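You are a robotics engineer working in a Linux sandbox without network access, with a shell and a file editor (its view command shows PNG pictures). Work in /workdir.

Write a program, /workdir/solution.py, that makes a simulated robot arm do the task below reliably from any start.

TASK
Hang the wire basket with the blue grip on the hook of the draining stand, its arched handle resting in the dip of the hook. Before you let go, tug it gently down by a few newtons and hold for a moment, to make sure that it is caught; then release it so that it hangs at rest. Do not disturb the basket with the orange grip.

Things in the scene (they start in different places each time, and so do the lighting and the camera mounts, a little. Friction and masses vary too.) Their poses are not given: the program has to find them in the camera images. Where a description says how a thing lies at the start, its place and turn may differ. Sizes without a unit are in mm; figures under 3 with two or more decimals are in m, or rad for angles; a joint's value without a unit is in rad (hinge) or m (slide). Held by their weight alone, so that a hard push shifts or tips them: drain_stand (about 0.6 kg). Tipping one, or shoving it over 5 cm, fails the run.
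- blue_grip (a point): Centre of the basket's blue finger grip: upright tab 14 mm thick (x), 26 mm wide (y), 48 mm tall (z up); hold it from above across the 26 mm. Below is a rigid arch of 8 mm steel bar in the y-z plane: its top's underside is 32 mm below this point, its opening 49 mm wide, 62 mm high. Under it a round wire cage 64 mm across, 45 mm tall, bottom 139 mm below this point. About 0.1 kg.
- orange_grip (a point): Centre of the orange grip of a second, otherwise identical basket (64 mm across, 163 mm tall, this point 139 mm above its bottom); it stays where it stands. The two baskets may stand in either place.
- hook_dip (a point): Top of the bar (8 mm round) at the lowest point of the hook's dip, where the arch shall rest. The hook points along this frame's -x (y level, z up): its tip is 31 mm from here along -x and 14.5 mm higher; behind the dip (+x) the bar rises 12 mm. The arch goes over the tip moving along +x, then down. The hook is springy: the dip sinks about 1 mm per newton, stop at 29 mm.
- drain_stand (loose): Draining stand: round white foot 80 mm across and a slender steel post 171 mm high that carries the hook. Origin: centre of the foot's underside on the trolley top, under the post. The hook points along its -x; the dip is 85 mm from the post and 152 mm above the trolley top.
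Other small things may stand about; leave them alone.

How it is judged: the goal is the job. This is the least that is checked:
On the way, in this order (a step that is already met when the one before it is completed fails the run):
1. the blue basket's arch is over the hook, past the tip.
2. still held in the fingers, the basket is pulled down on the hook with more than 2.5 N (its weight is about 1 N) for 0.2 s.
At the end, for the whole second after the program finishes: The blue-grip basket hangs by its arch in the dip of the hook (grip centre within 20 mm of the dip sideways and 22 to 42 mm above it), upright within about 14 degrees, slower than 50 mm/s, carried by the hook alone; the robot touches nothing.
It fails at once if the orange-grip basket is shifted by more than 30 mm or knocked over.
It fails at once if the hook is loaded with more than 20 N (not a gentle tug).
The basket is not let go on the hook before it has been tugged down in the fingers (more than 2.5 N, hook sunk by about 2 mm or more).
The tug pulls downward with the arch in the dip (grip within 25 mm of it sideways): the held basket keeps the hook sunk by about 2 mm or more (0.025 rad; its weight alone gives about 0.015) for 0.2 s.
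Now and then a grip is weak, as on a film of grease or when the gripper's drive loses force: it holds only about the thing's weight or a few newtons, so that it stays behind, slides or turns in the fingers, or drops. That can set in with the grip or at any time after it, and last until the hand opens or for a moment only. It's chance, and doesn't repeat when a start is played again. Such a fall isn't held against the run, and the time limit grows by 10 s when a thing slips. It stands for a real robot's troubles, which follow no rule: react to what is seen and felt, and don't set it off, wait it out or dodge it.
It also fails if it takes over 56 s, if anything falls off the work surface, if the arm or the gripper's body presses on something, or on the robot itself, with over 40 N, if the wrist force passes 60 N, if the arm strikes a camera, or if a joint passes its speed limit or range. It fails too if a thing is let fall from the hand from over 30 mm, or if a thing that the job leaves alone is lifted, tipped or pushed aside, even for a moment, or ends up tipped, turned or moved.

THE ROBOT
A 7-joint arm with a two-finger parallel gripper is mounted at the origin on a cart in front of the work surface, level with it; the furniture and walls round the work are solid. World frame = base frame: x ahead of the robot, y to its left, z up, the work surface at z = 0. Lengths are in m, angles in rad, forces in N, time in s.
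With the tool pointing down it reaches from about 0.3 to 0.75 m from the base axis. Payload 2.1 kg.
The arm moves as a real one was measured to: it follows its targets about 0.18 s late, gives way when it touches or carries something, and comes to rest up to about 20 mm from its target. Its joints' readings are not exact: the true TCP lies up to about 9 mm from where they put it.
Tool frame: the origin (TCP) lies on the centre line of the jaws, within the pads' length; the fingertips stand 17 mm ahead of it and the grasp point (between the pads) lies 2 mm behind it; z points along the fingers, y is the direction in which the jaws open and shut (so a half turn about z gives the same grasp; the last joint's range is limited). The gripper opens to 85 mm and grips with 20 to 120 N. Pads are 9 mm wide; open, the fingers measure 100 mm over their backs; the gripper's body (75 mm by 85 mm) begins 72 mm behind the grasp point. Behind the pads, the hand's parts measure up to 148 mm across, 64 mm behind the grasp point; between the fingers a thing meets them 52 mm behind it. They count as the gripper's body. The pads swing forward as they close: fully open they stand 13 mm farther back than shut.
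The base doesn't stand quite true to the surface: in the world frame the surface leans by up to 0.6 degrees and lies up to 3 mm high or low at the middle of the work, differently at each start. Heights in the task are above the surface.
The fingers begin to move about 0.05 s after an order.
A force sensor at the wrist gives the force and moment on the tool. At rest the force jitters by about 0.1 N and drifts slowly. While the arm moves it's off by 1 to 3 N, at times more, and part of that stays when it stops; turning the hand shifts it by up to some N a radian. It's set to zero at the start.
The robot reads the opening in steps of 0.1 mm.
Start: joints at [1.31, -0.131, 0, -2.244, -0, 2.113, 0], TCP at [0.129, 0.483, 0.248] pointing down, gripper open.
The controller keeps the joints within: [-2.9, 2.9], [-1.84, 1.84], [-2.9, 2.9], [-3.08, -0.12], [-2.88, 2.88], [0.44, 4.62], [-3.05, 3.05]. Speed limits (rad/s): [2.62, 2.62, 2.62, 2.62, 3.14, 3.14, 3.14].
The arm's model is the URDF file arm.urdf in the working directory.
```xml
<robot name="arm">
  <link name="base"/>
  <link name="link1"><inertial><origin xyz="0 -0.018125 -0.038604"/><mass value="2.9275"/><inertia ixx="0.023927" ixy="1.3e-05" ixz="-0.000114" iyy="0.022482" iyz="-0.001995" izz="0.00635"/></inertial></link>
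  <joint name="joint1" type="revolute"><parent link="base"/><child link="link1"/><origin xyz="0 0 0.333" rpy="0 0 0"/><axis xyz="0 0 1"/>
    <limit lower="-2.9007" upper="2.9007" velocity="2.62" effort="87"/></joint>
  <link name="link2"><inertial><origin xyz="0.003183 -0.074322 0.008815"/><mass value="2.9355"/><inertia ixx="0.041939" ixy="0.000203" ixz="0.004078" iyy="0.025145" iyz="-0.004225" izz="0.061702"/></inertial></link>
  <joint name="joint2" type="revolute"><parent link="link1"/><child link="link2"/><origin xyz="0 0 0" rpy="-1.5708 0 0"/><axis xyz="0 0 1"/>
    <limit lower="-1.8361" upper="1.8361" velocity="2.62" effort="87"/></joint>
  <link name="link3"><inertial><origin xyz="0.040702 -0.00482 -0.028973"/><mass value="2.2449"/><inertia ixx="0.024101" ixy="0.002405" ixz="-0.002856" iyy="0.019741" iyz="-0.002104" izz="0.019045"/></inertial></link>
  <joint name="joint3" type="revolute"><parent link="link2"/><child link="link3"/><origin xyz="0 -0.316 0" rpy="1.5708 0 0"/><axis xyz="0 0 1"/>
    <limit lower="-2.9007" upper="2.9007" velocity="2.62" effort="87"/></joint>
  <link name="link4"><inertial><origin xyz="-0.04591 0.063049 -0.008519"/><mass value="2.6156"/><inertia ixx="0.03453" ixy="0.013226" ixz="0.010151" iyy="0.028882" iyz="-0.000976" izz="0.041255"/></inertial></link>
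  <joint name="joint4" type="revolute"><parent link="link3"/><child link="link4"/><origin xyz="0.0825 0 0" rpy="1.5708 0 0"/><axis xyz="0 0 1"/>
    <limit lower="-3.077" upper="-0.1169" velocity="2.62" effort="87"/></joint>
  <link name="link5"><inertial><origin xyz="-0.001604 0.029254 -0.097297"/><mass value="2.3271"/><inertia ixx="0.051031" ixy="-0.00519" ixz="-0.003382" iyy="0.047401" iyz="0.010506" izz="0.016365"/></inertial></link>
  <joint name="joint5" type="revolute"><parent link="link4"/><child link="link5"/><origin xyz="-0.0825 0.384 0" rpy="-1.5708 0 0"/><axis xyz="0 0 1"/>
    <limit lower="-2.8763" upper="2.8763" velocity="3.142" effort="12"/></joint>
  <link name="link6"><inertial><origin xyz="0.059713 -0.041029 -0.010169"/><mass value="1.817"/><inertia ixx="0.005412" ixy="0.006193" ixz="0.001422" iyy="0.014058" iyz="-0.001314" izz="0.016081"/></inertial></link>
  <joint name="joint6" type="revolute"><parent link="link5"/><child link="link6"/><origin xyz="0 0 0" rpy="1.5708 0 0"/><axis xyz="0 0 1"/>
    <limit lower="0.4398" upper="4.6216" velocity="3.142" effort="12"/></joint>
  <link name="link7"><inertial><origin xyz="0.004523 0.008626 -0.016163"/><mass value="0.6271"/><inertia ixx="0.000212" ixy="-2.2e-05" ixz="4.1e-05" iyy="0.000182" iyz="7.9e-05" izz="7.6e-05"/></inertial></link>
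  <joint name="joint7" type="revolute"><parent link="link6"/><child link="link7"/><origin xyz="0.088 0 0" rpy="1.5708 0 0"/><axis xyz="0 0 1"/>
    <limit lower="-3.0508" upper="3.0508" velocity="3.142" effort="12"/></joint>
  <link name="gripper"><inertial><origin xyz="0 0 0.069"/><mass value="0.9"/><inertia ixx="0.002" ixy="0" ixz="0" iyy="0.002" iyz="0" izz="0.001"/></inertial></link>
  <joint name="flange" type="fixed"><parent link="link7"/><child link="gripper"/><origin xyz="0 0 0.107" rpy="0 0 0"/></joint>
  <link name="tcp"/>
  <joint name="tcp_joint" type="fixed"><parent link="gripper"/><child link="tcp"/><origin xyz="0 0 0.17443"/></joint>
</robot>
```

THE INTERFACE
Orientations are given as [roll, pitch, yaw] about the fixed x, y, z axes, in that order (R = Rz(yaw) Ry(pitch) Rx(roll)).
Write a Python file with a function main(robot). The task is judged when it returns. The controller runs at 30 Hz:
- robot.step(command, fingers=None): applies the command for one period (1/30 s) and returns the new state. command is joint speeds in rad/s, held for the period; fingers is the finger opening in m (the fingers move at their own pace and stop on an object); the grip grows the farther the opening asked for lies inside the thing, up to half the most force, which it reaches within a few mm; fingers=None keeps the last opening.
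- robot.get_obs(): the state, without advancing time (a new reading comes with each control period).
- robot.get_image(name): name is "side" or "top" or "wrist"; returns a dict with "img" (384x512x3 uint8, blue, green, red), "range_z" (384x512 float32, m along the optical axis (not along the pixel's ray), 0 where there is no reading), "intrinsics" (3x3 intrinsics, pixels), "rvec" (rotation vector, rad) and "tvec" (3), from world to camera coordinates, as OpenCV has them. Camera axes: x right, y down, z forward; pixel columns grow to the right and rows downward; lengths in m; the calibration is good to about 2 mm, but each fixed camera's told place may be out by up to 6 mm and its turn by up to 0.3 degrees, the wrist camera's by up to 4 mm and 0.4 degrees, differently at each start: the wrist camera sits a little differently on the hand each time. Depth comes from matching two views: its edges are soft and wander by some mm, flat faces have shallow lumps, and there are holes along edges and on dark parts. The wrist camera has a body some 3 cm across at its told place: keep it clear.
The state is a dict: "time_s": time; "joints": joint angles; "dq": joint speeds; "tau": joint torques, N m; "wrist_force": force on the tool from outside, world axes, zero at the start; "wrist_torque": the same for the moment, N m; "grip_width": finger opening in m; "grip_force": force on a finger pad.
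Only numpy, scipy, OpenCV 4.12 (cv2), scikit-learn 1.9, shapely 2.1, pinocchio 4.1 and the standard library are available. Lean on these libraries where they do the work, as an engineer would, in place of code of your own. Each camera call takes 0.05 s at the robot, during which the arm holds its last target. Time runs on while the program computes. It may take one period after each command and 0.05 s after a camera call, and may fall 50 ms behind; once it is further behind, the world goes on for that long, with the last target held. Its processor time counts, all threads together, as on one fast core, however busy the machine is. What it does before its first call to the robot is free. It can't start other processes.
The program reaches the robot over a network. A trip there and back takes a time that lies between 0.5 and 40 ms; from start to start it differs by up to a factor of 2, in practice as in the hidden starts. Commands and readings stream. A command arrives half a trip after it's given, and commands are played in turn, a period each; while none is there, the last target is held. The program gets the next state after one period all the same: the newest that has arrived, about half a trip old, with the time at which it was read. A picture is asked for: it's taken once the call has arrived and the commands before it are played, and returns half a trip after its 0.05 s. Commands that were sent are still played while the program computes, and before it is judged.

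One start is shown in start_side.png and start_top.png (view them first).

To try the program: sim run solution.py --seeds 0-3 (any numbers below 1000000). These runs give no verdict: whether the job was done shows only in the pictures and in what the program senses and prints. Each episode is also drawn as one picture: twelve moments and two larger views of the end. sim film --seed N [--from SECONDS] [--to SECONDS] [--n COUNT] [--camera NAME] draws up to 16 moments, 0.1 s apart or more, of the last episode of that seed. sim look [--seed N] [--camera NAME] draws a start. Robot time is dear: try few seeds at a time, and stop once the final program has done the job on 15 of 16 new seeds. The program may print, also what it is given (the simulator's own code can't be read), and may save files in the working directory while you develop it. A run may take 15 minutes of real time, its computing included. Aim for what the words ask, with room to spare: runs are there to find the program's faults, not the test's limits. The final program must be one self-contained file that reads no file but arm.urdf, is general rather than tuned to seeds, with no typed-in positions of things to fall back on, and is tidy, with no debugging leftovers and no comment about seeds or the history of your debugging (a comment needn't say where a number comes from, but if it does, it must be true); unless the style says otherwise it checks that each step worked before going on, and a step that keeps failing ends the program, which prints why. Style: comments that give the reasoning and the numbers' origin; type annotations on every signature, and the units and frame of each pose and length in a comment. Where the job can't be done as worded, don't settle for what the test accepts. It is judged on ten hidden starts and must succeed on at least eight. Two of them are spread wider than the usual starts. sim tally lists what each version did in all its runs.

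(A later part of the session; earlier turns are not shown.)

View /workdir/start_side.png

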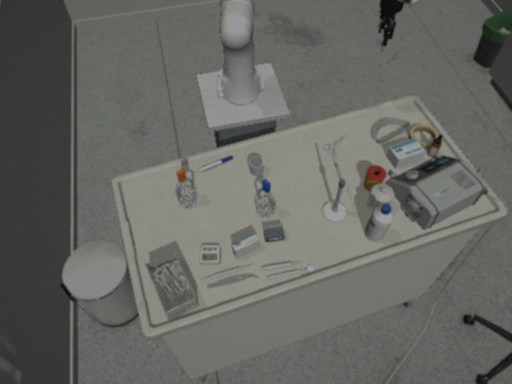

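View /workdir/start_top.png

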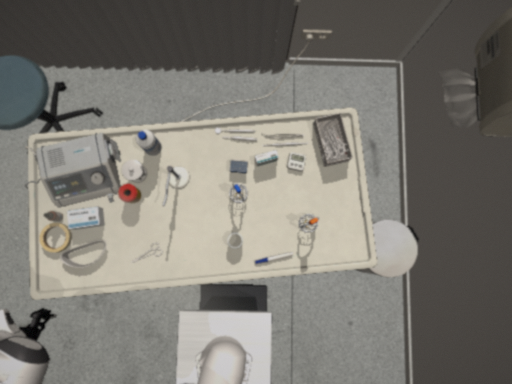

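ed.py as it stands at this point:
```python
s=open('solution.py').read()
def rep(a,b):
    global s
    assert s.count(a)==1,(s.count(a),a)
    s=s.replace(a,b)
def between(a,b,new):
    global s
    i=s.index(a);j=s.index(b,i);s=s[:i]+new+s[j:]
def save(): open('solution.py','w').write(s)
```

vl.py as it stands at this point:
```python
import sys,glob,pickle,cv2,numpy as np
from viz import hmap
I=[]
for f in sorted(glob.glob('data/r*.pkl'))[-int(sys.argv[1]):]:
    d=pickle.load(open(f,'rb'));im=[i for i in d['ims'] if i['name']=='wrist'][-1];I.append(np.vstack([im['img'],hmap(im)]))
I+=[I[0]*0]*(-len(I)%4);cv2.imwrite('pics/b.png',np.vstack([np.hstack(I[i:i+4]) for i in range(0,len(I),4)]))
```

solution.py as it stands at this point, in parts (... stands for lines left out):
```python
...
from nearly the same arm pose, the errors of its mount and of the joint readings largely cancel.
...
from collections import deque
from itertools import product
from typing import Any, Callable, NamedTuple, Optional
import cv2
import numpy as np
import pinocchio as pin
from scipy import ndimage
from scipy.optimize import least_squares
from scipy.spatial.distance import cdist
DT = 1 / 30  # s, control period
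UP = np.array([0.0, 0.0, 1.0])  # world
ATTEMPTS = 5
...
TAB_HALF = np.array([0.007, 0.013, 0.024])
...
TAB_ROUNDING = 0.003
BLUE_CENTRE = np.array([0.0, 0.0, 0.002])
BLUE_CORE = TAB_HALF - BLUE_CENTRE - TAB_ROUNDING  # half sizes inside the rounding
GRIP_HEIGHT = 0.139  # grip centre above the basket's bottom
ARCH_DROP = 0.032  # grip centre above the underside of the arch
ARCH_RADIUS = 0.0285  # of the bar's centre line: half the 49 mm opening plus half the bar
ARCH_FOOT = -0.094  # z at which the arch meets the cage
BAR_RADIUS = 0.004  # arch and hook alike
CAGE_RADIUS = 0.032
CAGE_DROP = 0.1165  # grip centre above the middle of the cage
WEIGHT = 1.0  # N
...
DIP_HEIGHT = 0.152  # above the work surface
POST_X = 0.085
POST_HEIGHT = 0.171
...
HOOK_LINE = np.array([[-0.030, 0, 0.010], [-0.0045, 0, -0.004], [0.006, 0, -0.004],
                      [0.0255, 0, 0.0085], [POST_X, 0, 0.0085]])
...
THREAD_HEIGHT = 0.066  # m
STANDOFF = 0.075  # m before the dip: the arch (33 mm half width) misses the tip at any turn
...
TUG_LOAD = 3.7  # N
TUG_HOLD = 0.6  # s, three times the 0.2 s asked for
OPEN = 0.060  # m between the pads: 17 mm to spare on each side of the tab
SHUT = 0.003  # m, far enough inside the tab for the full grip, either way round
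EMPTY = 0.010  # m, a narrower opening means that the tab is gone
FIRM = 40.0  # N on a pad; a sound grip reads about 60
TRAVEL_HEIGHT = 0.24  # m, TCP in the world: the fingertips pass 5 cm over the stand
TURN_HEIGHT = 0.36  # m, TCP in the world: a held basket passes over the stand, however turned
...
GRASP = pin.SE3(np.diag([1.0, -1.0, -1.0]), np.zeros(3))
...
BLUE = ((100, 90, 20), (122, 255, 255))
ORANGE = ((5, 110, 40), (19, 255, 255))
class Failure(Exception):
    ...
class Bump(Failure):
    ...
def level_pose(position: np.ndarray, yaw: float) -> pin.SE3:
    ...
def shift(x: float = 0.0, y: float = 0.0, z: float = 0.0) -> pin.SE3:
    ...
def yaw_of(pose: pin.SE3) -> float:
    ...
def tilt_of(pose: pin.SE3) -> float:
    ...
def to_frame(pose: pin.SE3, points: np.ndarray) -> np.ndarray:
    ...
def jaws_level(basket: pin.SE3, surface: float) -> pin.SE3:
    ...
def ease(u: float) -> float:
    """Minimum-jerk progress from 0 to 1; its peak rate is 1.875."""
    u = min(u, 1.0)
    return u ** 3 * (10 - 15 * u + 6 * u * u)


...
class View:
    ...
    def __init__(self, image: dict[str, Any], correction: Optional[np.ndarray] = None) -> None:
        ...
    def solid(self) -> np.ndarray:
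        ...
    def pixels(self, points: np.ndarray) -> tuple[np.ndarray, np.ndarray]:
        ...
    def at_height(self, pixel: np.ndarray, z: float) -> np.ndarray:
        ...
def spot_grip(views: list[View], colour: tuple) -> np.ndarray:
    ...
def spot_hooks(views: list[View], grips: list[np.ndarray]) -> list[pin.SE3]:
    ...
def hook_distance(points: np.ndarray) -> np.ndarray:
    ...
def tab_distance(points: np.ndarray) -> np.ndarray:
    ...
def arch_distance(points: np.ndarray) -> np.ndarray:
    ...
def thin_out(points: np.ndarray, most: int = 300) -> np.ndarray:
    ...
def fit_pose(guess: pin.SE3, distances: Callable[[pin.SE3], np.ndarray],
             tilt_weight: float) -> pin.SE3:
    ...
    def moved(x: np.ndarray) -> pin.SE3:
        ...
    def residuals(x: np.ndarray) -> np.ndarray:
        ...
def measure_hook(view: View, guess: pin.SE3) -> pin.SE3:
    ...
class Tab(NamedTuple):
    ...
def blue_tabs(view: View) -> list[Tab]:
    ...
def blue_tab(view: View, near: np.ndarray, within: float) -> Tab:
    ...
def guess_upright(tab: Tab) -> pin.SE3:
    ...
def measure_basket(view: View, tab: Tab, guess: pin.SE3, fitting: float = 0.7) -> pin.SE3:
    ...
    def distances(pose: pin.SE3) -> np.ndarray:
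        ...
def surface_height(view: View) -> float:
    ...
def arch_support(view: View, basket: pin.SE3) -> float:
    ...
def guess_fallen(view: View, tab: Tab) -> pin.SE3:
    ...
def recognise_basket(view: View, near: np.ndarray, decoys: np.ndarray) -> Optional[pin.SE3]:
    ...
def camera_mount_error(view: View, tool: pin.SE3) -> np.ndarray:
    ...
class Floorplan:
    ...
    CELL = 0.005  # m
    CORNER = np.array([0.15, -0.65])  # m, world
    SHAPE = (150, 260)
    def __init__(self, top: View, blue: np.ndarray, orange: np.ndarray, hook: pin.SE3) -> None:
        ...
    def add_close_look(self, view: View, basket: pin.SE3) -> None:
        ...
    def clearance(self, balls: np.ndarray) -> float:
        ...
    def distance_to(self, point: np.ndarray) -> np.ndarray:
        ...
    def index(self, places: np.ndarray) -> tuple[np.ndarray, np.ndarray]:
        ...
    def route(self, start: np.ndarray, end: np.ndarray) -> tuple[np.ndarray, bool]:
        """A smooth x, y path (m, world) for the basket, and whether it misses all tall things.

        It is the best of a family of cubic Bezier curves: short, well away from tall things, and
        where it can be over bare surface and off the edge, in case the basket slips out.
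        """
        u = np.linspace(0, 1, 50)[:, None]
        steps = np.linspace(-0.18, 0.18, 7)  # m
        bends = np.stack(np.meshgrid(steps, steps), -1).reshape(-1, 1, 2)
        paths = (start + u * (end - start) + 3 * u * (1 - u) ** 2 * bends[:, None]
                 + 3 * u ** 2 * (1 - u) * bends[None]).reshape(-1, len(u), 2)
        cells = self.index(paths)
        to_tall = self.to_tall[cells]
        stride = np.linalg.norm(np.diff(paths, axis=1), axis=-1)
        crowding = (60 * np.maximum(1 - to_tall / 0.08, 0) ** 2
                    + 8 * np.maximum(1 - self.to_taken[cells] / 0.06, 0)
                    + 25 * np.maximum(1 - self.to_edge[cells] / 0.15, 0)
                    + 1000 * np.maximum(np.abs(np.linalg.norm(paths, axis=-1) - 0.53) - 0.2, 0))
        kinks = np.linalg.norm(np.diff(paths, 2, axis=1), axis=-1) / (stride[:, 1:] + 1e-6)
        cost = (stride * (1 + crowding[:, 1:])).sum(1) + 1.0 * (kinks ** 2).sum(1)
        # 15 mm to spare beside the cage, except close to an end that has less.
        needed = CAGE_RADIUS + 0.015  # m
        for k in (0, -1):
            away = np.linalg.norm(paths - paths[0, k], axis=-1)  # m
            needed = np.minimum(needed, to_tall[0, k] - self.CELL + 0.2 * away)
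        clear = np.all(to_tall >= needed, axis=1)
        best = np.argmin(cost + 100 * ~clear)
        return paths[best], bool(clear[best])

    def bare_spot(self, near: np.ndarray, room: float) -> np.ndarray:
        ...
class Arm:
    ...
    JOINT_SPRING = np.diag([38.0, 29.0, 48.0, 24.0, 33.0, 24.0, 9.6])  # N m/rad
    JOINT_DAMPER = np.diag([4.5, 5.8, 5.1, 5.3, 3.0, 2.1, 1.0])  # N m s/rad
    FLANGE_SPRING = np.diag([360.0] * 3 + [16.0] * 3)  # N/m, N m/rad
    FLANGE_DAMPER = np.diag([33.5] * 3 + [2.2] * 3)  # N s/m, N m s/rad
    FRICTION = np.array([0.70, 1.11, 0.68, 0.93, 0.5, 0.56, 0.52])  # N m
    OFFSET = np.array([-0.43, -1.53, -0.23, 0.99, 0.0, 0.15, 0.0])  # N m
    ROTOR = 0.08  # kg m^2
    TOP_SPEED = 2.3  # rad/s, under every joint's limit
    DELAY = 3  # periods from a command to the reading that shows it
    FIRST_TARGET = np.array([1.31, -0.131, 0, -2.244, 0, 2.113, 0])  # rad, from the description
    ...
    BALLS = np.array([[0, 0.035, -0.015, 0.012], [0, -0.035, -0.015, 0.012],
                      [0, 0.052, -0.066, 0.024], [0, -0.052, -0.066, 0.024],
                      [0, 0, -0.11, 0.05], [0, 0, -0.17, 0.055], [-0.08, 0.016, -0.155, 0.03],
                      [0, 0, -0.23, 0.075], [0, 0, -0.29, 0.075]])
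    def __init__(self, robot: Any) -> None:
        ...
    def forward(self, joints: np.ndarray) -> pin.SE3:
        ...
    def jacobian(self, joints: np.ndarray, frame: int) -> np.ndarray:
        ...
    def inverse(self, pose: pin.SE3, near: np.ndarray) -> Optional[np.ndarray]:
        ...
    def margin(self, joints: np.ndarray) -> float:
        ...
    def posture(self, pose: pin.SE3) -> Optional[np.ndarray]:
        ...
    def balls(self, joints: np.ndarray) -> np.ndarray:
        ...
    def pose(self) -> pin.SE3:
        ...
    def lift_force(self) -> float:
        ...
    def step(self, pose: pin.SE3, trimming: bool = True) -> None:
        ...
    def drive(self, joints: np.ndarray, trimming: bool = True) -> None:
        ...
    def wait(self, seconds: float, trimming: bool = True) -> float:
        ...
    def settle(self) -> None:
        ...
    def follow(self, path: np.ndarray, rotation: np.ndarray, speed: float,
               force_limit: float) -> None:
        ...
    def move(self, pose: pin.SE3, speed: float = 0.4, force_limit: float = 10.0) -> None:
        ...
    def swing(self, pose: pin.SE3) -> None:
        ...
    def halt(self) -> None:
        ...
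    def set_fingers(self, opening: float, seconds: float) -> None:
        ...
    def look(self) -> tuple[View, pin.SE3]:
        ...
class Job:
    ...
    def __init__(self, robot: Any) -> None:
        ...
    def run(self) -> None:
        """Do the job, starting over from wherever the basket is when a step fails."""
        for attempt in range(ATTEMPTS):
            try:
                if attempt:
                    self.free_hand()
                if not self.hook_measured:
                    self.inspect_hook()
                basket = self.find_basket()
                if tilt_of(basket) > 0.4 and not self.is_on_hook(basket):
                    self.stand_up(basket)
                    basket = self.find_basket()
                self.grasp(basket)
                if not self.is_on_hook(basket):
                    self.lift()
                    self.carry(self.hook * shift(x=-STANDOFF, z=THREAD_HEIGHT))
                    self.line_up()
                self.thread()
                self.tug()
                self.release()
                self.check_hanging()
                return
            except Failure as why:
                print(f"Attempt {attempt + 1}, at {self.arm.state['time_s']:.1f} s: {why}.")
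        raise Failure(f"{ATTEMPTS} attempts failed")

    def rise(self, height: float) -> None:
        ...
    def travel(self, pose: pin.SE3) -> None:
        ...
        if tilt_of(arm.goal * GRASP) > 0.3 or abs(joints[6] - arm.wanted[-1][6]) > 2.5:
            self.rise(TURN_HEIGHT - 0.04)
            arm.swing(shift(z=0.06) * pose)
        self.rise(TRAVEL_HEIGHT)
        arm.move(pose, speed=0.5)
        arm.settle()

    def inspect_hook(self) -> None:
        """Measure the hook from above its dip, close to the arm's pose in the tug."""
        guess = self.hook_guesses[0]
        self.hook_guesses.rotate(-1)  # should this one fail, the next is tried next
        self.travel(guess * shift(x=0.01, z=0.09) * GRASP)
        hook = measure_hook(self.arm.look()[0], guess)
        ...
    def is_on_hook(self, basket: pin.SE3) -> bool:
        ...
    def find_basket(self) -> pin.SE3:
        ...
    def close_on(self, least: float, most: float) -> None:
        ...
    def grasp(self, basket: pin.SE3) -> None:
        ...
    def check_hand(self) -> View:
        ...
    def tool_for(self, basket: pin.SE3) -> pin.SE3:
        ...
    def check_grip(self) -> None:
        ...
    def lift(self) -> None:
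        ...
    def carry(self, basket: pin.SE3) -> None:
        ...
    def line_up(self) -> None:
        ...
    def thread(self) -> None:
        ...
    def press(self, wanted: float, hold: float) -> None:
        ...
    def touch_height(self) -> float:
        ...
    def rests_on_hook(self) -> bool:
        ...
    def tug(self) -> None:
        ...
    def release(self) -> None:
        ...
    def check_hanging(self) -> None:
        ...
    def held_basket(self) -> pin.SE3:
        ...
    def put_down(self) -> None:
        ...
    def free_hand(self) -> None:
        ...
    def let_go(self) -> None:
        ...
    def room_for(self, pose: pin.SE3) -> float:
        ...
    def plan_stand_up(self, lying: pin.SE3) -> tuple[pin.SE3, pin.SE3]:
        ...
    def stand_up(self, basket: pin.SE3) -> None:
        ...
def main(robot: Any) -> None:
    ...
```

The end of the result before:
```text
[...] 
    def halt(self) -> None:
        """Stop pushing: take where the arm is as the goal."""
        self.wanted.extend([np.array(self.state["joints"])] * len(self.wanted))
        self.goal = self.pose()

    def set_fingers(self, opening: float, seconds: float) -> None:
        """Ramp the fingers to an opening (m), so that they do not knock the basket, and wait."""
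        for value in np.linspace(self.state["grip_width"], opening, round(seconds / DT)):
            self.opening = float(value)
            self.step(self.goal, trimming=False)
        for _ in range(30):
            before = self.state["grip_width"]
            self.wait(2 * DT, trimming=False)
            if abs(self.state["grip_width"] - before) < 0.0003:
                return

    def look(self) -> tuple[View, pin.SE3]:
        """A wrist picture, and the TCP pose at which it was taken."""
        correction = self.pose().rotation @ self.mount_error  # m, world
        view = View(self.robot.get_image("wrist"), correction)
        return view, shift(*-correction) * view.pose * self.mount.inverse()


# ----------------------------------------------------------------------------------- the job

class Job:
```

```bash
cd /workdir; python3 - <<'E'
from ed import *
rep("+ 1.0 * (kinks ** 2)","+ (kinks ** 2)")
rep("        crowding = (60","        # Extra cost per metre: near tall things, over small ones, near the edge, and outside a\n        # ring 0.33 to 0.73 m from the base, which is just inside the arm's reach.\n        crowding = (60")
rep("    u = min(u, 1.0)\n","")
save()
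from solution import *
import glob,pickle
m={};D=[]
for f in sorted(glob.glob('data/r*.pkl')):
    d=pickle.load(open(f,'rb'));V=[View(i) for i in d['ims'] if i['name']!='wrist'][:2]
    so=(pin.SE3(d['hook'])*shift(x=-STANDOFF)).translation
    D.append(round(min(np.linalg.norm((spot_grip(V,c)-so)[:2]) for c in(BLUE,ORANGE)),3))
    for n,t0,t1,_ in d['ev']:
        if n not in('thread','carry','tug','inspect_hook'):continue
        F=np.array([l['wrist_force'] for l in d['log'] if t0<=l['time_s']<=(t1 if n!='tug' else t0+1.1)])
        if len(F)<5:continue
        felt=np.zeros(3);mx=0
        for x in F: felt+=.35*(x-F[0]-felt);mx=max(mx,np.linalg.norm(felt))
        m.setdefault(n,[]).append(round(float(mx),1))
for k in m:print(k,sorted(m[k])[-8:],np.median(m[k]))
print(sorted(set(map(float,D)))[:10])
E
sim run solution.py --seeds 100-107 | grep -v "printed"
```

```text
inspect_hook [2.1, 2.1, 2.2, 2.2, 2.2, 2.4, 2.6, 2.6] 1.8
carry [2.1, 2.1, 2.1, 2.2, 2.2, 2.2, 2.5, 2.6] 1.8
thread [0.9, 0.9, 1.0, 1.1, 1.1, 1.3, 1.9, 2.2] 0.75
tug [0.8, 0.8, 0.9, 2.3, 2.7, 2.7, 4.2, 6.7] 0.7
[0.15, 0.167, 0.169, 0.188, 0.19, 0.205, 0.214, 0.217, 0.218, 0.221]
seed 100: ran (29.8 s)
  peaks (forces smoothed over 0.04 s; joint_speed as a share of its limit): {'wrist_N': 2.67, 'joint_speed': 0.41}
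    Attempt 1, at 7.4 s: the grip is slack.
    Tugged: 3.4 N on the hook, the hand 3.9 mm below first touch.
    The basket hangs: grip 0.7 mm beside and 30.6 mm above the dip, leaning 0.8 degrees.
seed 101: ran (24.27 s)
  peaks (forces smoothed over 0.04 s; joint_speed as a share of its limit): {'wrist_N': 3.1, 'joint_speed': 0.43}
    Tugged: 3.8 N on the hook, the hand 5.1 mm below first touch.
    The basket hangs: grip 0.3 mm beside and 30.5 mm above the dip, leaning 1.9 degrees.
seed 102: ran (25.73 s)
  peaks (forces smoothed over 0.04 s; joint_speed as a share of its limit): {'wrist_N': 2.76, 'joint_speed': 0.42}
    Tugged: 3.6 N on the hook, the hand 4.4 mm below first touch.
    The basket hangs: grip 0.6 mm beside and 30.8 mm above the dip, leaning 1.7 degrees.
seed 103: ran (23.76 s)
  peaks (forces smoothed over 0.04 s; joint_speed as a share of its limit): {'wrist_N': 2.84, 'joint_speed': 0.4}
    Tugged: 3.6 N on the hook, the hand 4.7 mm below first touch.
    The basket hangs: grip 0.2 mm beside and 30.2 mm above the dip, leaning 2.8 degrees.
seed 104: ran (30.17 s)
  peaks (forces smoothed over 0.04 s; joint_speed as a share of its limit): {'wrist_N': 3.47, 'joint_speed': 0.43}
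    Attempt 1, at 7.3 s: the grip is slack.
    Tugged: 4.0 N on the hook, the hand 4.7 mm below first touch.
    The basket hangs: grip 0.5 mm beside and 30.4 mm above the dip, leaning 1.6 degrees.
seed 105: ran (26.63 s)
  peaks (forces smoothed over 0.04 s; joint_speed as a share of its limit): {'wrist_N': 3.19, 'joint_speed': 0.42}
    Tugged: 3.8 N on the hook, the hand 5.4 mm below first touch.
    The basket hangs: grip 0.6 mm beside and 30.7 mm above the dip, leaning 1.6 degrees.
seed 106: ran (22.57 s)
  peaks (forces smoothed over 0.04 s; joint_speed as a share of its limit): {'wrist_N': 2.81, 'joint_speed': 0.45}
    Tugged: 3.8 N on the hook, the hand 5.0 mm below first touch.
    The basket hangs: grip 0.8 mm beside and 30.3 mm above the dip, leaning 1.3 degrees.
seed 107: ran (27.1 s)
  peaks (forces smoothed over 0.04 s; joint_speed as a share of its limit): {'wrist_N': 2.62, 'joint_speed': 0.42}
    Tugged: 3.7 N on the hook, the hand 4.8 mm below first touch.
    The basket hangs: grip 0.1 mm beside and 30.7 mm above the dip, leaning 1.5 degrees.
seed 100 drawn, picture: /workdir/pics/film_52_100.png
seed 101 drawn, picture: /workdir/pics/film_52_101.png
seed 102 drawn, picture: /workdir/pics/film_52_102.png
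seed 103 drawn, picture: /workdir/pics/film_52_103.png
seed 104 drawn, picture: /workdir/pics/film_52_104.png
seed 105 drawn, picture: /workdir/pics/film_52_105.png
seed 106 drawn, picture: /workdir/pics/film_52_106.png
seed 107 drawn, picture: /workdir/pics/film_52_107.png
8 run
```

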